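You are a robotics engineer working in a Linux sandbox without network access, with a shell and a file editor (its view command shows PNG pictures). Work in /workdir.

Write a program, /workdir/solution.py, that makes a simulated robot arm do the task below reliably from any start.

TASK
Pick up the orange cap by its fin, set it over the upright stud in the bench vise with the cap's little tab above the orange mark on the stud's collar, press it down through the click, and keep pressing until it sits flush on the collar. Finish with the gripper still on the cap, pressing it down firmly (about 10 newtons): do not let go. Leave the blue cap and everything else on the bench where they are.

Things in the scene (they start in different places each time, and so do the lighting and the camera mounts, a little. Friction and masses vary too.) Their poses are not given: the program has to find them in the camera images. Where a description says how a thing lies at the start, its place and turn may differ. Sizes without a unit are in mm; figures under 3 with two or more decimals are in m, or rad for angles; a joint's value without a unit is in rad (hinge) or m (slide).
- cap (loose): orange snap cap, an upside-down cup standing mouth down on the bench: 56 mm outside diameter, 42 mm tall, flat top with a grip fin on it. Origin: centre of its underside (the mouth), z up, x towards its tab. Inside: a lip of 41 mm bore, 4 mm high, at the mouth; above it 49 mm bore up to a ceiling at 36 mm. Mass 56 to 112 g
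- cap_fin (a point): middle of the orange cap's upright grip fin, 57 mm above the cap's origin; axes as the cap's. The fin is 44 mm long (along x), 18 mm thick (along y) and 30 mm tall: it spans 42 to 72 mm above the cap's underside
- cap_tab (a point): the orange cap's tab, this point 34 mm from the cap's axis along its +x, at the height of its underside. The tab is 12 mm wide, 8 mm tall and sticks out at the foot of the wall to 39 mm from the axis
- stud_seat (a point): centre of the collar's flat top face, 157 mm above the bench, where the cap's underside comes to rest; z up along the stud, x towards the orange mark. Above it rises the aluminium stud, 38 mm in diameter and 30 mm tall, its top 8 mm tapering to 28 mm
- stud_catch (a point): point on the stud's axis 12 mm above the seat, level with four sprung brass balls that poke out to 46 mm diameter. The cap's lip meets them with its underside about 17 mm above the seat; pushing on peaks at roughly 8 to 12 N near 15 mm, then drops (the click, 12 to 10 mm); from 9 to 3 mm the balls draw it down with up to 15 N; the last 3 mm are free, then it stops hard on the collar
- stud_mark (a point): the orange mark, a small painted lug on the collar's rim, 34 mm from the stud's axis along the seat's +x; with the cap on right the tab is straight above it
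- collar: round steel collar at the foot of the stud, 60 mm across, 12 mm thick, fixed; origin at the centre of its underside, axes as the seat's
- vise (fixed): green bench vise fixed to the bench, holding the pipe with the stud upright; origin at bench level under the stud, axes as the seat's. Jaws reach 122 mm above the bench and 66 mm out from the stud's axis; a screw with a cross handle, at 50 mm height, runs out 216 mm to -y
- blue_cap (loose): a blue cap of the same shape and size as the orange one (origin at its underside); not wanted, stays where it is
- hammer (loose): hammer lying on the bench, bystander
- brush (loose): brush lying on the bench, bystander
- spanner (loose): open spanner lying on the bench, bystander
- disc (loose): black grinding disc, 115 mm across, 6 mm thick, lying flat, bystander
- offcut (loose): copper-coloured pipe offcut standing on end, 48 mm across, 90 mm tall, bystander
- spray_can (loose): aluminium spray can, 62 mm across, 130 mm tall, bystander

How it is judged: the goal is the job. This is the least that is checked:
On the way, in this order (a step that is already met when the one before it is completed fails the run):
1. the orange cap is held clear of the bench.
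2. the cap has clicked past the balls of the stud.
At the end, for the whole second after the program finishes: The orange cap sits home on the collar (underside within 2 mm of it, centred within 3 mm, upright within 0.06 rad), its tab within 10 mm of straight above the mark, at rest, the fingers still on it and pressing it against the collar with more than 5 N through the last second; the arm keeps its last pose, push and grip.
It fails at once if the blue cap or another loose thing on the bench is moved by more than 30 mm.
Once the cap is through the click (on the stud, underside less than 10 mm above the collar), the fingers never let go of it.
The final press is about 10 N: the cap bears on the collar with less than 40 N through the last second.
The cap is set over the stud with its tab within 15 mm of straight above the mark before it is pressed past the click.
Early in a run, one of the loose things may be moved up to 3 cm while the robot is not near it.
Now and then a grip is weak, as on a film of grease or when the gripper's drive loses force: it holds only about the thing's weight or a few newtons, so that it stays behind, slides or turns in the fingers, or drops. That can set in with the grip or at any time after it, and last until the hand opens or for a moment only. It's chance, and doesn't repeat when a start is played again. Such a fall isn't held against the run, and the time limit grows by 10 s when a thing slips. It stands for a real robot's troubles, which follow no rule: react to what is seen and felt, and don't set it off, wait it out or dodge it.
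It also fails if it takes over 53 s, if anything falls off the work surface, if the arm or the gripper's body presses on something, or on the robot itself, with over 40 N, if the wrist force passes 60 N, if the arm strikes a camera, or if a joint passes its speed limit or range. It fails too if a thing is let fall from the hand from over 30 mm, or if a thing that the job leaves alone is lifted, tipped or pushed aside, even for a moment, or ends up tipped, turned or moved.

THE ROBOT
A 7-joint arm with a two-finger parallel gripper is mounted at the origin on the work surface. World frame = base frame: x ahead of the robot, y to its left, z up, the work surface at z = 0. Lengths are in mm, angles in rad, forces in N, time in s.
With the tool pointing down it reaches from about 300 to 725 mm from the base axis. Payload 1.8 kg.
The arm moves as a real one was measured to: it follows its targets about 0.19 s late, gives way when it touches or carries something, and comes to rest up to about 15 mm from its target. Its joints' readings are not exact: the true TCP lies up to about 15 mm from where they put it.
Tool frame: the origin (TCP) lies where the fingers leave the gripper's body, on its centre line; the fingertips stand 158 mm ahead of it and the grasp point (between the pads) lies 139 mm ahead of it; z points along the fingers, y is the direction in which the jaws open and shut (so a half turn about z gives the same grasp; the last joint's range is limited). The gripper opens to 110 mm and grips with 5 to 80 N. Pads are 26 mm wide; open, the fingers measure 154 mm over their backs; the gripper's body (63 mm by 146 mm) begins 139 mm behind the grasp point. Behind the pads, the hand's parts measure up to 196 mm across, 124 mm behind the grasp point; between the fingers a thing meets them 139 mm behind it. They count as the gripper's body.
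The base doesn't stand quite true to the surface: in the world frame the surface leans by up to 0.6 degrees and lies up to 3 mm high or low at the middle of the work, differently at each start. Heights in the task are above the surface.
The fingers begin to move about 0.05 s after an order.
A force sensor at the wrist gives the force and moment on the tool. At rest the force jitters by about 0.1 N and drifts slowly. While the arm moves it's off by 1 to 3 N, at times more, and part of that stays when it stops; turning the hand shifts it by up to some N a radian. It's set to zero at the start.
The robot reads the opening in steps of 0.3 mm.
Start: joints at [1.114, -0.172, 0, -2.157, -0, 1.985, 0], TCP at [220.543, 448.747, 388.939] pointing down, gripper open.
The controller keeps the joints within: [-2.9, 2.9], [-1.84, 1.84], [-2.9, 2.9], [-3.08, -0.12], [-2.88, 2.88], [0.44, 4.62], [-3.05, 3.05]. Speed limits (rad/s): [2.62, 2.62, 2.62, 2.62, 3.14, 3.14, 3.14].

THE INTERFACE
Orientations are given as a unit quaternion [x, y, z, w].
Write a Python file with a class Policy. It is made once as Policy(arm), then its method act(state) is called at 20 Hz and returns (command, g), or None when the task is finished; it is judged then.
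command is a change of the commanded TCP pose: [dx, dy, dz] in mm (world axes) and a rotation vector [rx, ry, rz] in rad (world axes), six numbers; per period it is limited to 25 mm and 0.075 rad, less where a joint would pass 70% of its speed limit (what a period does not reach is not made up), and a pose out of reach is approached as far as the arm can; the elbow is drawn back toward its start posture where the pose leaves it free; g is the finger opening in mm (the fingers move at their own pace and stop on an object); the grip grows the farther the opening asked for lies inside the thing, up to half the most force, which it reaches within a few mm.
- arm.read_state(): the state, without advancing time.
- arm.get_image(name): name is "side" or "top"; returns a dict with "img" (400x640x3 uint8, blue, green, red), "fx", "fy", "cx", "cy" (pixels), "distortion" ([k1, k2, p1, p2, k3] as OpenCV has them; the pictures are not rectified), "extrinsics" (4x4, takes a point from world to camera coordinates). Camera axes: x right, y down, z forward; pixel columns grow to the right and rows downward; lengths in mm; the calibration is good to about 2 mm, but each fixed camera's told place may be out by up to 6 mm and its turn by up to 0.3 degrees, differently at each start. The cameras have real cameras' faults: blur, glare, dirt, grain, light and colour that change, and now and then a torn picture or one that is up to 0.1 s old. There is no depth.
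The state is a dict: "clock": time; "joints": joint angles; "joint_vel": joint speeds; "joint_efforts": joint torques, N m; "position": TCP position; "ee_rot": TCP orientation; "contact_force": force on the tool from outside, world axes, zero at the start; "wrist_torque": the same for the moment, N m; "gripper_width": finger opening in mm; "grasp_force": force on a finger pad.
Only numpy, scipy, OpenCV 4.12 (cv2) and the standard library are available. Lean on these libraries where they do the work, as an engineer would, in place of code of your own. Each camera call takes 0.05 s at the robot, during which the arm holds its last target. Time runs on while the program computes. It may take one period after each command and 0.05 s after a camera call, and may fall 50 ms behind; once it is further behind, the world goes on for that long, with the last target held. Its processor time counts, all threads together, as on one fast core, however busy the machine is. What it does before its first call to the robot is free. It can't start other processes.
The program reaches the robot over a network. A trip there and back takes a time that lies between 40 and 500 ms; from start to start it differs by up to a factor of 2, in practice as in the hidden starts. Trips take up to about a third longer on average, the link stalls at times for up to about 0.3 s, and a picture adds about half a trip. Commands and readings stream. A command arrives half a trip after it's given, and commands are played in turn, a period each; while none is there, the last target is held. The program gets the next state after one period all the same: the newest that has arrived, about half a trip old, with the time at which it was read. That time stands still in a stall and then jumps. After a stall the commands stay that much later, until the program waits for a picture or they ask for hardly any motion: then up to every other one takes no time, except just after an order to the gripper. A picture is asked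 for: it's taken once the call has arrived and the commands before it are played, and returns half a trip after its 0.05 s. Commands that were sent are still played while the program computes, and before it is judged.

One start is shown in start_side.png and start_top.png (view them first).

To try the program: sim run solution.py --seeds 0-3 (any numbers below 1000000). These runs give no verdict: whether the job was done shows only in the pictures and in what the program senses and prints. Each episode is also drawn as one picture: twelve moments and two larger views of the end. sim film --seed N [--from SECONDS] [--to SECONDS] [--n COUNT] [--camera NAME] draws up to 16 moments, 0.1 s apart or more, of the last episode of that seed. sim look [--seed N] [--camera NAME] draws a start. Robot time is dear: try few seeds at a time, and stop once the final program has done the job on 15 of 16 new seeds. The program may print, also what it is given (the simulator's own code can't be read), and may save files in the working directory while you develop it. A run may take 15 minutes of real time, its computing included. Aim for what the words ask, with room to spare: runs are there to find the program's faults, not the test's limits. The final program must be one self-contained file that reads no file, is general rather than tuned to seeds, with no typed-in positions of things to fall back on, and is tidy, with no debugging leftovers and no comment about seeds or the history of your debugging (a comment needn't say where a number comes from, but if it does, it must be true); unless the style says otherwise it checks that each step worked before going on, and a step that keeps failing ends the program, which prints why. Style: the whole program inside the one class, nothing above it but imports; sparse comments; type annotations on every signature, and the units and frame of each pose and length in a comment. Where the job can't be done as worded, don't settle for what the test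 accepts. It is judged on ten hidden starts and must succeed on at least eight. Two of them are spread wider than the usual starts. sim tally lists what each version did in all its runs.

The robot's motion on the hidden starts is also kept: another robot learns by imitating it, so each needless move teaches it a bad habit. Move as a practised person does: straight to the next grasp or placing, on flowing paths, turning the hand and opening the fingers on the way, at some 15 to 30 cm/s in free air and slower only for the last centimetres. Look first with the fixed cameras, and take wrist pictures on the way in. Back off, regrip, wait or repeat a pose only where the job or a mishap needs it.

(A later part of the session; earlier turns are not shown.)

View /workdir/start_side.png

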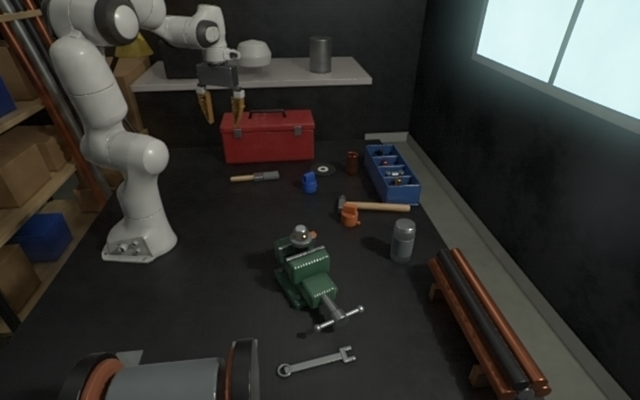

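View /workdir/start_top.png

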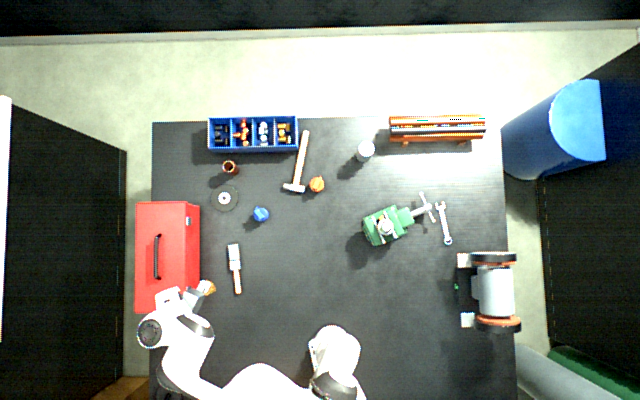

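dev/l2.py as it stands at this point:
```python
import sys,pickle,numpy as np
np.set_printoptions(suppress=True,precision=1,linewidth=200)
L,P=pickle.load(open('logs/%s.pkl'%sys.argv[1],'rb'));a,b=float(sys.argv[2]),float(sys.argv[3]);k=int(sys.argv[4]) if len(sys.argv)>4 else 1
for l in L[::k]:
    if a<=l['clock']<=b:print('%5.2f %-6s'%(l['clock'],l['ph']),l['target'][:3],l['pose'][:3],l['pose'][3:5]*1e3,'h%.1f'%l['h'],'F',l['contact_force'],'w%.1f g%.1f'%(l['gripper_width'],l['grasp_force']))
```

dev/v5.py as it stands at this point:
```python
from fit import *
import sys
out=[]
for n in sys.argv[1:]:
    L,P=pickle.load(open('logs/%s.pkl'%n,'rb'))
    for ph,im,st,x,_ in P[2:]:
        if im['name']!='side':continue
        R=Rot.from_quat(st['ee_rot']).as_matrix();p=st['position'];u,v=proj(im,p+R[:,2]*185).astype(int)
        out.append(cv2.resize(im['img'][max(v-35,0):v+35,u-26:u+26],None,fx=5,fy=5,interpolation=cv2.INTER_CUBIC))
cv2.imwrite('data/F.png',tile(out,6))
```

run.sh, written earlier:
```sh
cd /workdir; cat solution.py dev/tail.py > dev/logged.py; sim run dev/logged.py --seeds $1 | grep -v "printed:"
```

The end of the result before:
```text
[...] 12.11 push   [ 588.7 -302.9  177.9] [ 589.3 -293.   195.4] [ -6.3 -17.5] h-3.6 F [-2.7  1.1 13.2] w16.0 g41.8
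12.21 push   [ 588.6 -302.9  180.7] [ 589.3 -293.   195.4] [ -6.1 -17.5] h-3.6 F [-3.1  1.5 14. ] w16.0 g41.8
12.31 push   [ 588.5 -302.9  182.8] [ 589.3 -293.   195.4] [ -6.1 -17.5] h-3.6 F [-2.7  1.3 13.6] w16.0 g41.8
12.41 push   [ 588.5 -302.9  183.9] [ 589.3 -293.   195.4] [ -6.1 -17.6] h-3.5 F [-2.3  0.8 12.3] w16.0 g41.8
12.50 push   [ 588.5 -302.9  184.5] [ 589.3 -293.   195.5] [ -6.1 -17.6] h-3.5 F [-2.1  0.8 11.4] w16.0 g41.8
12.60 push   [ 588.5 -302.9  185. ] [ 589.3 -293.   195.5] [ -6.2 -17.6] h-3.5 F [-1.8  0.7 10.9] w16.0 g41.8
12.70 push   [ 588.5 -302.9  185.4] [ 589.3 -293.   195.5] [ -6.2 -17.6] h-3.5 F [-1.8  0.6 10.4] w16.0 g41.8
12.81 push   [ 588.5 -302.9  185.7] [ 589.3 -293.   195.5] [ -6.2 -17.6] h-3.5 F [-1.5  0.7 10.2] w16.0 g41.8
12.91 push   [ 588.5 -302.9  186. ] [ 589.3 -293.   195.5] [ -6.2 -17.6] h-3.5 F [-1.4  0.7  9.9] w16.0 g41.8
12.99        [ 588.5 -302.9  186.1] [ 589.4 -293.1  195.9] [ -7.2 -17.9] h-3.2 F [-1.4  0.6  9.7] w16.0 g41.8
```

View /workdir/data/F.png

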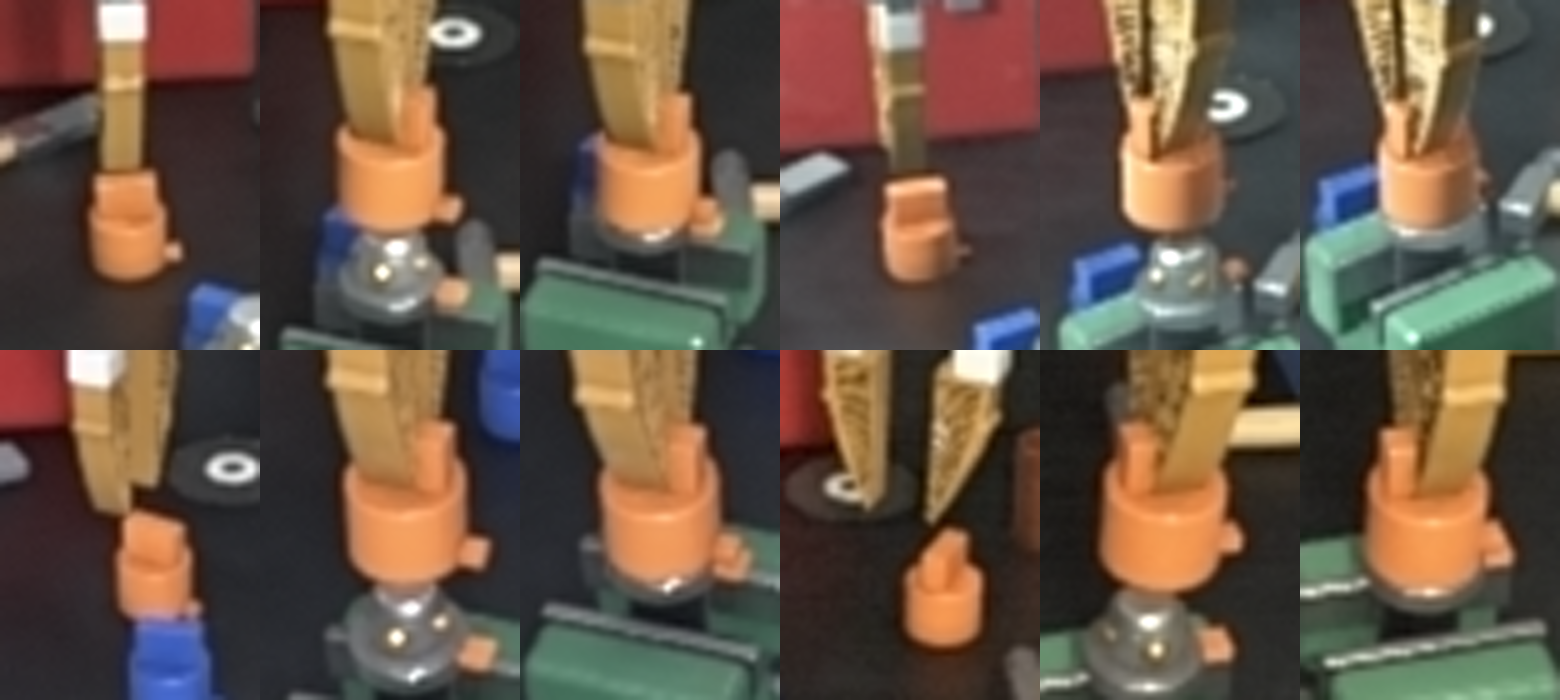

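```bash
cd /workdir; sh dev/run.sh 4-13 | grep -v drawn
```

```text
seed 4: ran (14.17 s, 0.3 s of it while the program computed)
  peaks (forces smoothed over 0.04 s; joint_speed as a share of its limit): {'wrist_N': 20.64, 'joint_speed': 0.4}
     0.23 cap True [504.1 102.7] 1.99 seat [ 517.4 -102.9] -0.42
     3.36 check_cap True hand m0.94 d[ 0.1 -2.  -0.5] v3 cap d [1.7 0.3] m0.98 seen0.31 turn 0.01
     4.66 lower True [ 1.6 -0.1  3.5 -2.9  3.1  0.7]
     5.16 grip: tip-cap [ 5.   1.3 45.8] grip [ -3.6   0.  200.1] w 16.0 f 40.5
     9.10 check_held True hand m0.82 d[ 0.3 -1.1 -0.3] v2 rel [-1.3  5.9 48.9] -> [-3.3  8.6 48.2] grip [ -5.6  -0.3 199.8] m0.98 seen0.56 pitch 0.04+-0.01
     9.10 tab margin 110
    10.40 lower False [ 0.3 -0.  21.7  0.2  1.5 -0.9]
    12.85 check_held True hand m0.75 d[ 0.   0.1 -0. ] v0 rel [2.3 0.5 0.4] -> [ 2.2 -0.1  0.3] grip [ -5.5  -0.1 199.9] m0.98 seen0.58 pitch 0.03+-0.02
    12.85 push home dF [-2.3  2.  11.3]
    The cap is home and pressed.
    12.85 END h 0.3 F [-2.   3.4 10.1] tilt [ -7.4 -15.3] yawerr 0.00 lat [ 2.2 -0.1] dq [ 3.   6.3  3.  -4.2  3.  -1.6  0. ] r517_-102
seed 5: ran (13.32 s, 0.35 s of it while the program computed)
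  peaks (forces smoothed over 0.04 s; joint_speed as a share of its limit): {'wrist_N': 20.89, 'joint_speed': 0.23}
     0.46 cap True [460.6 261. ] -0.05 seat [ 434.3 -193.2] -0.26
     2.89 check_cap True hand m0.91 d[-0.4 -2.7 -1.5] v2 cap d [ 2.  -0.7] m0.98 seen0.96 turn -0.01
     3.89 lower True [-1.6 -1.   1.7 -3.8  3.9 -2. ]
     4.22 grip: tip-cap [ 0.5  1.  44.4] grip [  0.1   0.  200.1] w 16.0 f 40.1
     7.43 check_held True hand m0.86 d[ 0.4  0.3 -0.1] v5 rel [-7.2  3.1 48.9] -> [-5.5 -1.  48.7] grip [  1.4   0.4 200.4] m0.98 seen0.65 pitch -0.01+-0.01
     7.43 tab margin 149
     9.13 lower True [-0.5 -3.3 21.7 -4.9 -2.4  0. ]
    11.94 check_held True hand m0.82 d[0.  0.1 0.2] v0 rel [ 1.1 -3.3  4.1] -> [ 1.3 -4.7  4.4] grip [  1.4   0.8 200.6] m0.96 seen0.64 pitch -0.02+-0.02
    11.94 push home dF [-1.8 -1.  10.8]
    The cap is home and pressed.
    11.94 END h 4.4 F [-0.8 -1.9  9.6] tilt [ -9.4 -18.6] yawerr 0.00 lat [ 1.3 -4.7] dq [ 1.6  3.5  3.7 -1.6 -4.6  0.9  0.1] r434_-193
seed 6: ran (12.37 s, 0.3 s of it while the program computed)
  peaks (forces smoothed over 0.04 s; joint_speed as a share of its limit): {'wrist_N': 18.46, 'joint_speed': 0.24}
     0.27 cap True [558.4 104.5] -0.51 seat [444.6 -76.6] -0.44
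     3.88 check_cap True hand m0.66 d[-0.3  0.5  0.1] v3 cap d [-0.2 -0.5] m0.98 seen0.95 turn -0.02
     4.98 lower True [ 0.4 -0.3  1.5 -3.5  4.3  0.4]
     5.29 grip: tip-cap [ 2.9 -0.  43.7] grip [ -1.3   0.  200.1] w 16.0 f 40.7
     7.42 check_held True hand m0.68 d[-0.1 -0.5  0. ] v5 rel [ 0.4  2.5 51.2] -> [ 1.7  5.1 50.9] grip [ -0.1  -0.4 199.8] m0.97 seen0.55 pitch 0.00+-0.01
     7.42 tab margin 48
     8.87 lower False [-1.3 -0.9 21.2 -8.4 -6.5  3.4]
    11.06 check_held True hand m0.68 d[-0. -0.  0.] v1 rel [ 1.4 -1.7  0.4] -> [ 1.5 -2.   0.4] grip [  0.2  -0.3 199.9] m0.97 seen0.59 pitch 0.01+-0.02
    11.06 push home dF [-0.6  2.1 10. ]
    The cap is home and pressed.
    11.06 END h 0.4 F [-0.4 -0.1  9.2] tilt [-15.3 -19.7] yawerr 0.00 lat [ 1.5 -2. ] dq [ 2.5  3.7  2.4 -5.3  2.8 -1.7  0. ] r444_-76
seed 7: ran (15.32 s, 0.27 s of it while the program computed)
  peaks (forces smoothed over 0.04 s; joint_speed as a share of its limit): {'wrist_N': 15.88, 'joint_speed': 0.57}
     0.27 cap True [568.5 320.7] -2.01 seat [ 558.5 -122.2] -0.28
     4.59 check_cap True hand m0.94 d[-0.1 -0.4 -0.4] v11 cap d [ 0.4 -0. ] m0.97 seen0.98 turn 0.01
     5.68 lower True [ 0.5  0.6  1.9 -1.2  3.2 -0.6]
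     5.99 grip: tip-cap [ 2.9  2.3 44.3] grip [  6.1   0.  200.1] w 16.0 f 40.2
     9.20 check_held True hand m0.91 d[-0.5  0.1  0.2] v1 rel [ 0.4  6.9 53.3] -> [-2.3 11.2 53.8] grip [  4.   -0.3 199.9] m0.98 seen0.61 pitch -0.00+-0.01
     9.20 tab margin 116
    10.50 lower False [ 0.6  0.2 20.6  0.3  0.5  0.7]
    13.99 check_held True hand m0.90 d[ 0.2 -0.2 -0. ] v0 rel [ 0.7  1.7 -0.8] -> [ 0.4  0.8 -0.8] grip [  3.6  -0.3 199.9] m0.96 seen0.65 pitch 0.01+-0.02
    13.99 push home dF [-1.1  1.  10.1]
    The cap is home and pressed.
    13.99 END h -0.8 F [-1.3  0.   9.4] tilt [ -2.3 -25.3] yawerr 0.00 lat [0.4 0.8] dq [ 3.5  4.3  3.3 -5.6  4.8 -6.  -0.2] r558_-122
seed 8: ran (19.61 s, 0.3 s of it while the program computed)
  peaks (forces smoothed over 0.04 s; joint_speed as a share of its limit): {'wrist_N': 17.63, 'joint_speed': 0.47}
     0.22 cap True [677.8  -3.5] -1.19 seat [523.5 -57.4] 0.28
     4.64 check_cap True hand m0.87 d[ 0.6 -0.7 -0.1] v3 cap d [15.4  3.6] m0.97 seen1.00 turn -0.00
     6.25 lower True [ 4.  -0.3  0.5 -1.5 -0.1 -0.2]
     6.54 grip: tip-cap [ 6.2 -0.1 42.6] grip [ -1.8   0.  200. ] w 16.0 f 40.5
    The cap slipped out of the fingers.
     8.68 check_cap True hand m0.86 d[ 0.1 -0.2  0. ] v1 cap d [6.4 1.7] m0.98 seen0.99 turn -0.03
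     9.62 check_cap True hand m0.87 d[-0. -0. -0.] v4 cap d [0.  0.1] m0.98 seen0.98 turn -0.00
    10.82 lower True [ 3.5 -0.1 -0.1  0.5  1.3 -0.6]
    11.32 grip: tip-cap [ 5.4  0.3 41.6] grip [ -1.8   0.  199.9] w 15.8 f 40.5
    14.13 check_held True hand m0.84 d[-0.2 -0.5  0.1] v2 rel [ 0.6  3.2 50.5] -> [ 1.4  4.9 49.8] grip [ -0.8  -0.4 199.7] m0.98 seen0.56 pitch -0.00+-0.02
    14.13 tab margin 108
    15.70 lower False [-1.  -0.1 21.6 -1.1 -7.3 -0.2]
    18.28 check_held True hand m0.85 d[0.1 0.2 0. ] v1 rel [ 2.  -0.4  0. ] -> [ 1.6 -0.4  0.1] grip [ -1.3  -0.5 199.7] m0.96 seen0.57 pitch 0.02+-0.02
    18.28 push home dF [-1.6  1.  10.9]
    The cap is home and pressed.
    18.28 END h 0.1 F [-2.5  2.7  9.9] tilt [ -3.5 -21.6] yawerr 0.00 lat [ 1.6 -0.4] dq [ 1.   3.1  1.  -2.4  4.1 -1.4  0. ] r523_-57
seed 9: ran (14.02 s, 0.26 s of it while the program computed)
  peaks (forces smoothed over 0.04 s; joint_speed as a share of its limit): {'wrist_N': 20.25, 'joint_speed': 0.49}
     0.21 cap True [505.3  98.1] 2.43 seat [575.  -86.1] 0.07
     3.30 check_cap True hand m0.88 d[-0.2 -0.6 -0.2] v4 cap d [19.2  5.9] m0.98 seen0.70 turn -0.00
     4.85 lower True [ 4.   0.2  0.7 -2.8  1.5  0.6]
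     5.14 grip: tip-cap [ 5.5  0.7 43.1] grip [  2.5   0.  200. ] w 16.0 f 40.5
     8.64 check_held True hand m0.86 d[ 0.5 -0.8 -0.6] v5 rel [-3.1  3.2 48.1] -> [-8.3  6.  47.3] grip [ -2.   -0.4 199.6] m0.96 seen0.58 pitch 0.04+-0.02
     8.64 tab margin 95
    10.14 lower False [ 0.9 -0.3 22.  -0.1  1.4 -0.4]
    12.70 check_held True hand m0.80 d[ 0.1 -0.1 -0.3] v1 rel [ 2.2 -1.3  0.1] -> [ 2.2 -1.5 -0. ] grip [ -1.9  -0.5 199.5] m0.97 seen0.60 pitch 0.02+-0.01
    12.70 push home dF [-3.   0.8 11.2]
    The cap is home and pressed.
    12.70 END h -0.0 F [-3.6 -0.3  9.9] tilt [ -3.4 -14.4] yawerr -0.00 lat [ 2.2 -1.5] dq [ 3.1  4.6  3.5 -2.9  4.1 -3.  -0. ] r575_-86
seed 10: ran (18.52 s, 0.27 s of it while the program computed)
  peaks (forces smoothed over 0.04 s; joint_speed as a share of its limit): {'wrist_N': 20.24, 'joint_speed': 0.24}
     0.21 cap True [416.9 274.2] 0.30 seat [ 596.8 -227.2] -0.36
     2.54 check_cap True hand m0.84 d[-0.1 -2.1 -1. ] v4 cap d [ 1.7 -0.5] m0.98 seen0.96 turn 0.03
     3.54 lower True [ -1.5  -1.    3.   -5.1   2.6 -10.1]
     3.85 grip: tip-cap [ 1.5 -0.2 45.7] grip [ -2.    0.  200.1] w 16.0 f 40.1
    The cap slipped out of the fingers.
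     6.46 check_cap True hand m0.81 d[ 0.3 -0.6 -0.1] v1 cap d [ 0.5 11.1] m0.98 seen0.94 turn 0.10
     7.36 check_cap True hand m0.82 d[ 0.  -0.1 -0. ] v3 cap d [0.  0.1] m0.98 seen0.98 turn 0.00
     8.49 lower True [ 1.1  0.6  0.  -3.9  2.5  0.5]
     8.80 grip: tip-cap [ 3.2  1.  41.8] grip [ -3.4   0.  200. ] w 15.8 f 40.7
    12.80 check_held True hand m0.77 d[ 0.8  1.8 -0.5] v6 rel [ 0.4  1.6 47.3] -> [ 2.9  7.9 47.1] grip [ -4.8  -0.4 199.7] m0.97 seen0.58 pitch 0.02+-0.01
    12.80 tab margin 155
    14.51 lower False [ 1.8 -1.5 20.9 -1.3  1.   4.9]
    17.20 check_held True hand m0.64 d[-0.   0.1  0.1] v1 rel [ 0.7 -1.1  1.4] -> [ 0.9 -1.2  1.5] grip [ -4.7  -0.4 199.7] m0.97 seen0.60 pitch 0.02+-0.01
    17.20 push home dF [-1.5  0.4 10.7]
    The cap is home and pressed.
    17.20 END h 1.5 F [-0.8  0.6 10. ] tilt [ -5.5 -18.3] yawerr 0.02 lat [ 0.9 -1.2] dq [ 2.8  3.7  3.5 -4.5  3.5 -2.2  0.1] r596_-227
seed 11: ran (19.28 s, 0.35 s of it while the program computed)
  peaks (forces smoothed over 0.04 s; joint_speed as a share of its limit): {'wrist_N': 22.42, 'joint_speed': 0.41}
     0.23 cap True [579.8 162.1] -1.57 seat [ 390.6 -248.3] -0.47
     4.30 check_cap True hand m0.92 d[0.5 0.7 0.6] v4 cap d [-0.4  1.3] m0.98 seen1.00 turn 0.00
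     5.29 lower True [ 1.6 -0.8  1.7 -6.1  4.2  1.6]
     5.60 grip: tip-cap [ 4.6  0.5 43.6] grip [  2.6   0.  200. ] w 16.0 f 40.2
    The cap slipped out of the fingers.
     7.74 check_cap True hand m0.91 d[ 0.  -0.1 -0. ] v2 cap d [1.2 0.3] m0.98 seen1.00 turn -0.02
     8.59 check_cap True hand m0.92 d[ 0.1 -0.4 -0.1] v4 cap d [1.  0.4] m0.98 seen1.00 turn 0.01
     9.79 lower True [ 3.7  1.  -0.2 -2.1  1.4 -0.4]
    10.09 grip: tip-cap [ 6.2  1.3 41.5] grip [  1.    0.  199.9] w 15.8 f 40.2
    13.11 check_held True hand m0.83 d[ 1.4  2.4 -0.4] v4 rel [-0.   0.1 53.7] -> [ 2.4  5.4 53.6] grip [  1.3  -0.5 199.7] m0.98 seen0.56 pitch 0.01+-0.01
    13.11 tab margin 123
    14.62 lower False [-0.   0.7 20.7 -0.3 -2.9  0.7]
    17.91 check_held True hand m0.71 d[-0.2 -0.  -0. ] v1 rel [ 1.1 -0.3 -0.1] -> [ 1.1 -0.3 -0.1] grip [  1.6  -0.3 199.7] m0.95 seen0.59 pitch -0.00+-0.03
    17.91 push home dF [-1.8  2.1 11.1]
    The cap is home and pressed.
    17.91 END h -0.1 F [-2.6  2.3 10.4] tilt [ -6.8 -11.5] yawerr 0.00 lat [ 1.1 -0.3] dq [ 5.4  1.5  4.2 -0.8  6.3 -2.2 -0.1] r390_-248
seed 12: ran (11.91 s, 0.27 s of it while the program computed)
  peaks (forces smoothed over 0.04 s; joint_speed as a share of its limit): {'wrist_N': 17.96, 'joint_speed': 0.24}
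     0.25 cap True [566.6 332.6] -0.38 seat [527.1 -11.1] -0.31
     3.19 check_cap True hand m0.86 d[-1.5  2.   0.9] v4 cap d [-1.3 -1.1] m0.97 seen0.96 turn -0.11
     4.19 lower True [-0.3  0.5  0.6 -1.2  5.1 -2.2]
     4.48 grip: tip-cap [ 1.7  2.6 42.8] grip [  0.3   0.  200. ] w 16.3 f 40.2
     7.32 check_held True hand m0.87 d[-1.4 -1.6  0.1] v4 rel [ 3.   4.6 49.4] -> [ 4.   6.9 49.5] grip [  2.8  -0.2 199.8] m0.97 seen0.59 pitch -0.03+-0.01
     7.32 tab margin 76
     8.82 lower False [-1.6 -0.7 21.8 -0.6 -7.3  0.3]
    10.57 check_held True hand m0.83 d[-0.1 -0.2 -0.2] v0 rel [ 1.5 -1.4  1.5] -> [ 0.7 -1.1  1.3] grip [  2.4  -0.4 199.7] m0.95 seen0.59 pitch 0.02+-0.02
    10.57 push home dF [-1.7  0.4 10.8]
    The cap is home and pressed.
    10.57 END h 1.3 F [-1.4  1.2  9.9] tilt [ -6.8 -19.5] yawerr 0.00 lat [ 0.7 -1.1] dq [ 4.6 -0.9  4.7 -7.6  4.4 -4.8 -0. ] r527_-11
seed 13: ran (13.58 s, 0.29 s of it while the program computed)
  peaks (forces smoothed over 0.04 s; joint_speed as a share of its limit): {'wrist_N': 18.11, 'joint_speed': 0.59}
     0.22 cap True [492.6 201.1] 2.57 seat [ 580.6 -146.2] 0.23
     2.98 check_cap True hand m0.86 d[-1.3 -2.1 -1.3] v3 cap d [ -5.  -29.4] m0.98 seen1.00 turn -0.05
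     4.32 lower True [-1.4 -0.   3.5 -1.4  2.3  0.6]
     4.62 grip: tip-cap [ 1.2  0.9 45.7] grip [ -2.7   0.  200.1] w 16.0 f 40.5
     8.33 check_held True hand m0.88 d[ 0.4  1.4 -0.1] v2 rel [-3.4 -2.5 48. ] -> [-6.9  3.5 48. ] grip [ -8.2  -0.4 199.8] m0.97 seen0.61 pitch 0.06+-0.02
     8.33 tab margin 42
     9.88 lower False [ 1.2  0.5 21.6  3.1  1.5 -0.6]
    12.27 check_held True hand m0.81 d[0.1 0.4 0. ] v1 rel [ 2.2  3.3 -1.5] -> [ 2.1  3.7 -1.6] grip [ -8.6  -0.5 199.7] m0.97 seen0.61 pitch 0.05+-0.02
    12.27 push home dF [-2.7  0.8 10.8]
    The cap is home and pressed.
    12.27 END h -1.6 F [-2.1  1.5 10.1] tilt [ 10.6 -14.5] yawerr -0.00 lat [2.1 3.7] dq [ 3.7  3.7  4.7 -5.3  3.  -5.1  0.1] r580_-146
10 run
```

```bash
cd /workdir; python3 dev/l2.py r523_-57 6.2 9.8 2; echo; python3 dev/l2.py r596_-227 3.5 7.5 2; echo;  python3 dev/l2.py r390_-248 5.3 7 1; python3 dev/v5.py r517_-102 r434_-193 r444_-76 r558_-122 r575_-86 r580_-146; sim tally
```

View /workdir/data/F.png

```text
 6.25        [700.8  -3.6  43.7] [697.3  -0.3  42.8] [-1.9  0.5] h43.4 F [-0.2  3.1  3.1] w47.9 g1.9
 6.34        [700.8  -3.6  43.7] [697.4  -0.3  42.6] [-1.6  0.4] h43.2 F [-0.6  3.4  4.8] w47.9 g2.4
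 6.45        [700.8  -3.6  43.7] [699.4   0.   43. ] [-0.7 -5.4] h43.6 F [0.3 3.  4.1] w25.0 g3.1
 6.54 travel [700.8  -3.6  44.8] [699.3   0.2  42.5] [-1.  -5.1] h-157.0 F [0.3 3.3 4.4] w16.0 g40.5
 6.65 travel [700.8  -3.6  53.6] [699.3   0.2  42.4] [-1.  -5.1] h-157.1 F [0.6 3.1 2.5] w17.7 g6.7
 6.75 travel [700.8  -3.6  69.6] [699.3   0.2  42.3] [-1.  -5.1] h-157.2 F [0.7 3.3 2.8] w17.7 g6.1
 6.85 travel [700.8  -3.6  91.2] [699.5   0.2  42.8] [-1.2 -5.8] h-156.7 F [-0.1  3.1 -0.1] w17.7 g5.6
 6.95 travel [700.5  -3.7 116.6] [700.6  -0.1  45.7] [-2.2 -9.6] h-153.9 F [ 0.5  3.3 -1.3] w17.7 g6.0
 7.04 travel [697.2  -4.7 144.4] [701.6  -0.2  54. ] [ -2.9 -13.1] h-145.5 F [ 0.8  3.9 -2.3] w17.4 g6.0
 7.14 travel [690.5  -6.8 172.7] [702.2  -0.1  72. ] [ -2.8 -14.1] h-127.5 F [ 1.   3.8 -1.5] w15.0 g5.6
 7.25 travel [690.5  -6.8 172.7] [702.9   0.1 101. ] [ -2.9 -17.3] h-98.5 F [ 0.6  2.8 -1.9] w1.6 g0.0
 7.34 travel [690.5  -6.8 172.7] [701.3  -0.2 129.6] [ -3.8 -20.2] h-69.9 F [ 1.3  3.6 -1.4] w5.2 g0.0
 7.44 travel [690.5  -6.8 168.7] [698.2  -0.9 157.4] [ -2.2 -26.1] h-42.2 F [-0.6  3.2  2. ] w37.0 g0.0
 7.55 travel [690.5  -6.8 158.3] [695.2  -1.8 172.9] [ -0.7 -30. ] h-26.7 F [0.1 3.  2.5] w46.8 g0.0
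 7.64 travel [690.5  -6.8 144.4] [694.3  -2.3 174.6] [ -0.5 -29.3] h-24.9 F [1.1 3.5 1.2] w47.9 g0.0
 7.75 travel [690.5  -6.8 129.8] [690.5  -2.2 168.2] [ -0.6 -17.8] h-31.3 F [1.  3.7 1.3] w47.9 g0.0
 7.84 travel [690.5  -6.8 117.4] [687.4  -2.  158.3] [-0.7 -7.6] h-41.2 F [-0.3  4.   1. ] w47.9 g0.0
 7.95 travel [690.5  -6.8 109.8] [686.3  -1.9 142.9] [-1.1 -2.5] h-56.7 F [0.  3.  0.2] w47.9 g0.0
 8.04 travel [690.5  -6.8 108.7] [685.8  -2.  128.4] [-1.6  0.1] h-71.1 F [ 0.7  3.6 -0.7] w47.9 g0.0
 8.13 travel [690.5  -6.8 108.7] [685.4  -2.1 115.2] [-2.1  2.7] h-84.3 F [-0.2  3.3 -0.7] w47.9 g0.0
 8.23 travel [690.5  -6.8 108.7] [684.9  -2.3 105.1] [-2.6  5.2] h-94.4 F [-0.1  3.1 -0.7] w47.9 g0.0
 8.33 travel [690.5  -6.8 108.7] [684.8  -2.4 101.2] [-2.8  6. ] h-98.3 F [ 0.8  3.3 -0.4] w47.9 g0.0
 8.44 travel [690.5  -6.8 108.7] [685.5  -2.3 101.2] [-2.6  4.2] h-98.3 F [ 0.7  3.4 -0. ] w47.9 g0.0
 8.55 travel [691.   -6.6 108.7] [685.9  -2.5 101.3] [-2.5  2.9] h-98.2 F [0.5 3.4 0. ] w47.9 g0.0
 8.78 travel [693.8  -5.  108.6] [686.   -2.5 101.3] [-2.4  2.8] h-98.2 F [0.4 3.3 0. ] w47.9 g0.0
 8.88 travel [697.6  -2.9 107.8] [686.   -2.5 101.3] [-2.2  2.8] h-98.2 F [0.6 3.4 0.1] w47.9 g0.0
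 8.98 travel [700.6  -1.3 106.7] [686.   -2.6 101.4] [-2.2  2.7] h-98.2 F [ 0.6  3.4 -0.1] w47.9 g0.0
 9.07 travel [701.2  -0.9 105.8] [687.2  -2.5 102.1] [-2.2  0.6] h-97.4 F [0.1 2.8 0.3] w47.9 g0.0
 9.18 travel [701.2  -0.9 105.6] [690.7  -2.1 103.1] [-2.2 -2.7] h-96.4 F [0.3 3.2 0.1] w47.9 g0.0
 9.27        [701.2  -0.9 105.6] [693.1  -1.6 103. ] [-2.2 -2.9] h-96.6 F [0.3 3.8 0.1] w47.9 g0.0
 9.38        [701.2  -0.9 105.6] [695.3  -1.1 101.4] [-2.1 -2.5] h-98.1 F [1.  3.4 0.5] w47.9 g0.0
 9.48 lower  [702.   -0.5 104.4] [696.5  -0.6  99.5] [-2.  -1.1] h-100.1 F [ 0.3  3.8 -0.2] w47.9 g0.0
 9.72 lower  [702.9   0.   98.1] [696.7  -0.4  99.6] [-1.9 -1.1] h-99.9 F [0.4 3.4 0.1] w47.9 g0.0

 3.60        [422.8 279.5  46. ] [417.4 272.8  46.4] [-0.3  3.7] h48.1 F [-1.1 -0.4  6.4] w47.9 g3.2
 3.69        [422.8 279.5  46. ] [418.7 273.4  46.8] [2.7 0.7] h48.5 F [ 0.2 -0.4  4.5] w43.2 g2.1
 3.80        [422.8 279.5  46. ] [420.1 273.4  47.1] [ 5.1 -1.8] h48.8 F [-0.2  0.1  2.8] w16.0 g40.1
 3.88 travel [422.8 279.5  50.6] [418.8 273.5  45.5] [3.6 1. ] h-154.0 F [ 0.2 -0.1  1.6] w16.9 g17.0
 4.00 travel [422.8 279.5  63.3] [418.7 273.7  45.4] [3.9 1.2] h-154.0 F [0.6 0.2 1.2] w18.0 g2.4
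 4.09 travel [422.8 279.5  82.3] [418.7 273.7  45.4] [4.1 1.4] h-154.0 F [0.5 0.1 1.5] w18.0 g2.2
 4.19 travel [422.8 279.5 106. ] [419.2 274.1  46.2] [5.4 0.1] h-153.2 F [ 0.2  0.2 -0.8] w18.0 g2.0
 4.29 travel [423.5 277.6 132.8] [420.4 275.6  51.4] [ 8.4 -2.1] h-148.0 F [-0.3  0.5 -1.3] w18.0 g2.2
 4.38 travel [425.8 271.1 161. ] [421.2 277.2  63.4] [10.3 -0.2] h-136.0 F [ 0.3 -0.1 -2.3] w17.7 g2.2
 4.49 travel [427.5 266.4 175.1] [422.6 279.4  87. ] [14.7  1.9] h-112.4 F [-0.8  0.3 -1.9] w6.3 g0.0
 4.60 travel [427.5 266.4 175.1] [424.5 279.8 118. ] [21.2  2.4] h-81.4 F [ 1.2 -0.7 -0.7] w0.5 g0.0
 4.69 travel [427.5 266.4 174. ] [426.7 277.  145.7] [28.2  0.5] h-53.8 F [ 0.1 -0.2  1.4] w20.4 g0.0
 4.79 travel [427.5 266.4 166.5] [428.8 273.3 166.9] [37.3 -6.9] h-32.5 F [0.3 0.1 2.2] w44.3 g0.0
 4.80 travel [427.5 266.4 154.1] [428.9 273.  168. ] [37.9 -7.4] h-31.4 F [ 0.6 -0.2  2.8] w44.9 g0.0
 4.80 travel [427.5 266.4 139.7] [428.9 273.  168. ] [37.9 -7.4] h-31.4 F [ 0.6 -0.2  2.8] w44.9 g0.0
 5.10 travel [427.5 266.4 125.9] [425.3 269.4 170.4] [34.7 -0.8] h-29.1 F [ 0.   0.2 -0.6] w47.9 g0.0
 5.19 travel [427.5 266.4 115.6] [424.1 269.2 168.1] [31.8  2.9] h-31.4 F [-0.2  0.8 -0.3] w47.9 g0.0
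 5.29 travel [427.5 266.4 111.5] [422.4 268.3 164.7] [28.1  8. ] h-34.7 F [ 0.2 -0.   0.7] w47.9 g0.0
 5.39 travel [427.5 266.4 111.5] [421.6 267.4 157.2] [25.5 10.1] h-42.2 F [0.7 0.5 0.3] w47.9 g0.0
 5.50 travel [427.5 266.4 111.5] [421.3 266.4 143.8] [23.  10.1] h-55.6 F [0.9 0.7 0.1] w47.9 g0.0
 5.54 travel [427.5 266.4 111.5] [421.1 266.  137.7] [21.7 10.5] h-61.7 F [ 0.3  0.3 -0.3] w47.9 g0.0
 5.70 travel [427.5 266.4 111.5] [420.2 264.5 116. ] [15.4 13.7] h-83.4 F [ 0.3  0.4 -0.9] w47.9 g0.0
 5.79 travel [427.5 266.4 111.5] [419.8 264.  108.4] [12.3 16.1] h-91.0 F [-0.1  0.1 -1.4] w47.9 g0.0
 5.90 travel [427.5 266.4 111.5] [420.1 264.  105.5] [11.2 16.6] h-93.9 F [ 0.3  0.8 -0.6] w47.9 g0.0
 5.99 travel [427.5 266.4 111.5] [420.6 264.2 105.5] [11.9 15.3] h-93.9 F [ 0.3  0.6 -0.2] w47.9 g0.0
 6.10 travel [427.3 266.9 111.5] [421.3 263.7 105.5] [11.9 14.4] h-93.9 F [ 0.1  0.3 -0.1] w47.9 g0.0
 6.55 travel [425.9 270.5 111.5] [421.3 263.7 105.5] [11.8 14.3] h-93.9 F [ 0.1  0.5 -0.1] w47.9 g0.0
 6.64 travel [424.  275.6 110.8] [421.3 263.7 105.5] [11.8 14.3] h-93.9 F [ 0.5  0.6 -0.2] w47.9 g0.0
 6.76 travel [422.3 279.8 109.7] [420.5 264.9 105.5] [11.7 14.3] h-93.9 F [ 0.4 -0.2  0.1] w47.9 g0.0
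 6.86 travel [421.8 281.1 108.8] [418.4 268.2 105.5] [11.3 14.2] h-93.9 F [ 0.4 -0.1  0.6] w47.9 g0.0
 6.94 travel [421.8 281.1 108.5] [416.1 272.  105.5] [10.1 13.6] h-93.9 F [ 0.2 -0.   0.5] w47.9 g0.0
 7.05        [421.8 281.1 108.5] [413.8 276.7 105.3] [ 7.4 12.3] h-94.2 F [0.4 1.  0.1] w47.9 g0.0
 7.15        [421.8 281.1 108.5] [412.8 279.  104.5] [ 5.5 12.4] h-94.9 F [ 0.5  0.6 -0.6] w47.9 g0.0
 7.40 lower  [424.3 281.6 104.7] [412.9 279.2 103.4] [ 3.6 13.6] h-96.1 F [0.2 0.4 0.2] w47.9 g0.0

 5.35        [583.6 165.5  41.2] [581.7 162.8  43.5] [-4.6  1.9] h44.5 F [-0.6  1.1  4.3] w47.9 g1.9
 5.39        [583.6 165.5  41.2] [582.2 163.   43.5] [-3.5  0.5] h44.5 F [-1.1  1.2  3.4] w47.9 g1.7
 5.45        [583.6 165.5  41.2] [583.  163.2  43.6] [-2.  -1.5] h44.6 F [0.8 1.3 1.9] w41.1 g0.9
 5.49        [583.6 165.5  41.2] [583.7 163.5  43.7] [-0.6 -3.6] h44.7 F [-1.2  1.1  0.9] w28.0 g0.5
 5.55        [583.6 165.5  41.2] [583.8 163.8  43.6] [ 0.5 -4. ] h44.6 F [-0.2  0.9  2.7] w16.0 g40.2
 5.60 travel [583.6 165.5  42.4] [583.3 164.1  42.7] [ 0.9 -2.7] h-156.6 F [-1.   0.3  4.1] w16.0 g40.2
 5.64 travel [583.6 165.5  45.8] [583.3 164.1  42.7] [ 1.4 -2.6] h-156.6 F [-1.2  0.5  4.5] w16.0 g40.2
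 5.70 travel [583.6 165.5  51.2] [583.4 164.1  42.7] [ 2.1 -2.5] h-156.6 F [-0.5  0.5  2.6] w16.6 g22.4
 5.75 travel [583.6 165.5  58.4] [583.2 164.3  42.6] [ 2.9 -2.3] h-156.7 F [0.  0.6 1.4] w17.7 g4.1
 5.79 travel [583.6 165.5  67.2] [583.1 164.5  42.5] [ 3.4 -2. ] h-156.8 F [-0.4  0.6  1. ] w18.0 g1.9
 5.84 travel [583.6 165.5  77.4] [583.  164.8  42.4] [ 4.1 -1.7] h-156.9 F [-0.3  0.7  1.2] w18.2 g1.5
 5.89 travel [583.6 165.5  88.8] [583.  165.1  42.5] [ 4.8 -1.7] h-156.8 F [-0.2  0.7  0.7] w18.2 g1.2
 5.95 travel [583.6 165.5 101.1] [583.3 165.6  43.4] [ 6.  -2.8] h-155.9 F [ 0.3  0.9 -0.9] w18.0 g1.2
 6.00 travel [583.5 165.1 114.2] [584.  166.2  45.4] [ 7.6 -5.6] h-154.0 F [-0.1  1.  -1.6] w18.0 g1.3
 6.04 travel [582.7 163.4 127.9] [584.6 166.7  48.2] [ 9.1 -7.7] h-151.1 F [-0.6  0.5 -2.1] w18.0 g1.3
 6.09 travel [581.3 160.4 142. ] [584.8 167.3  53.6] [11.  -8.5] h-145.8 F [-0.6  0.8 -1.1] w18.0 g1.3
 6.15 travel [579.3 156.3 156.2] [584.9 168.2  62.7] [13.4 -8.3] h-136.7 F [ 0.4  1.2 -1. ] w17.7 g1.3
 6.20 travel [576.9 151.  170.3] [585.2 169.   72.9] [15.8 -8.1] h-126.4 F [-0.3  1.4 -1.3] w16.6 g0.7
 6.25 travel [576.9 151.  170.3] [585.6 169.8  85.2] [18.8 -8.5] h-114.1 F [ 0.3  1.  -2. ] w6.3 g0.0
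 6.30 travel [576.9 151.  170.3] [585.8 170.2  99.1] [21.9 -9.2] h-100.3 F [ 0.4  1.2 -1.5] w2.2 g0.0
 6.35 travel [576.9 151.  170.3] [585.7 169.6 114. ] [ 24.1 -10.3] h-85.3 F [ 0.5  0.3 -1.4] w0.8 g0.0
 6.39 travel [576.9 151.  170.3] [585.2 168.2 126.9] [ 24.9 -11.2] h-72.4 F [-0.2  1.9 -0.5] w3.5 g0.0
 6.45 travel [576.9 151.  169.2] [584.3 165.2 144.3] [ 26.4 -14. ] h-55.0 F [-0.6  0.9  1.1] w20.4 g0.0
 6.50 travel [576.9 151.  166.2] [583.5 162.7 156.8] [ 28.4 -17.9] h-42.6 F [-1.4  1.   1.8] w37.3 g0.0
 6.54 travel [576.9 151.  161.6] [582.7 160.8 164.6] [ 30.  -20.9] h-34.8 F [-0.6  0.9  2.1] w43.5 g0.0
 6.60 travel [576.9 151.  155.8] [581.5 158.7 171.6] [ 31.3 -22.9] h-27.8 F [-0.8  1.   2.1] w46.8 g0.0
 6.65 travel [576.9 151.  149.1] [580.9 157.7 174.3] [ 31.7 -23.3] h-25.0 F [-0.6  1.   1.8] w47.6 g0.0
 6.70 travel [576.9 151.  141.8] [580.6 157.4 174.5] [ 31.6 -22.8] h-24.8 F [0.8 1.3 0.9] w47.9 g0.0
 6.75 travel [576.9 151.  134.4] [579.4 157.3 172.8] [ 30.9 -19.4] h-26.6 F [-0.   1.5  1.7] w47.9 g0.0
 6.80 travel [576.9 151.  127.2] [577.1 157.2 169.4] [ 29.3 -13.2] h-29.9 F [0.3 1.2 0.1] w47.9 g0.0
 6.85 travel [576.9 151.  120.5] [574.8 157.1 164.8] [27.6 -6.8] h-34.5 F [-0.3  1.6  0.9] w47.9 g0.0
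 6.90 travel [576.9 151.  114.7] [573.3 157.1 159.2] [26.2 -2.6] h-40.2 F [0.4 0.5 1.5] w47.9 g0.0
 6.95 travel [576.9 151.  110.1] [572.4 157.1 152.6] [25.  -0.1] h-46.8 F [0.6 1.  0.8] w47.9 g0.0
 6.99 travel [576.9 151.  107. ] [572.  157.  146.5] [24.1  1.4] h-52.9 F [0.6 1.  0.6] w47.9 g0.0
version 1, dev/probe.py: 14 runs, on seeds 0-13; peak wrist force 0 N, highest fall 0 mm, largest shift of a thing to be left alone 0 mm
version 2, dev/exp1.py: 3 runs, on seeds 0,3,8; peak wrist force 21 N, highest fall 0 mm, largest shift of a thing to be left alone 0 mm
version 3, dev/logged.py: 14 runs, on seeds 0-13; peak wrist force 22 N, highest fall 0 mm, largest shift of a thing to be left alone 0 mm
The program as it stands hasn't run.
```

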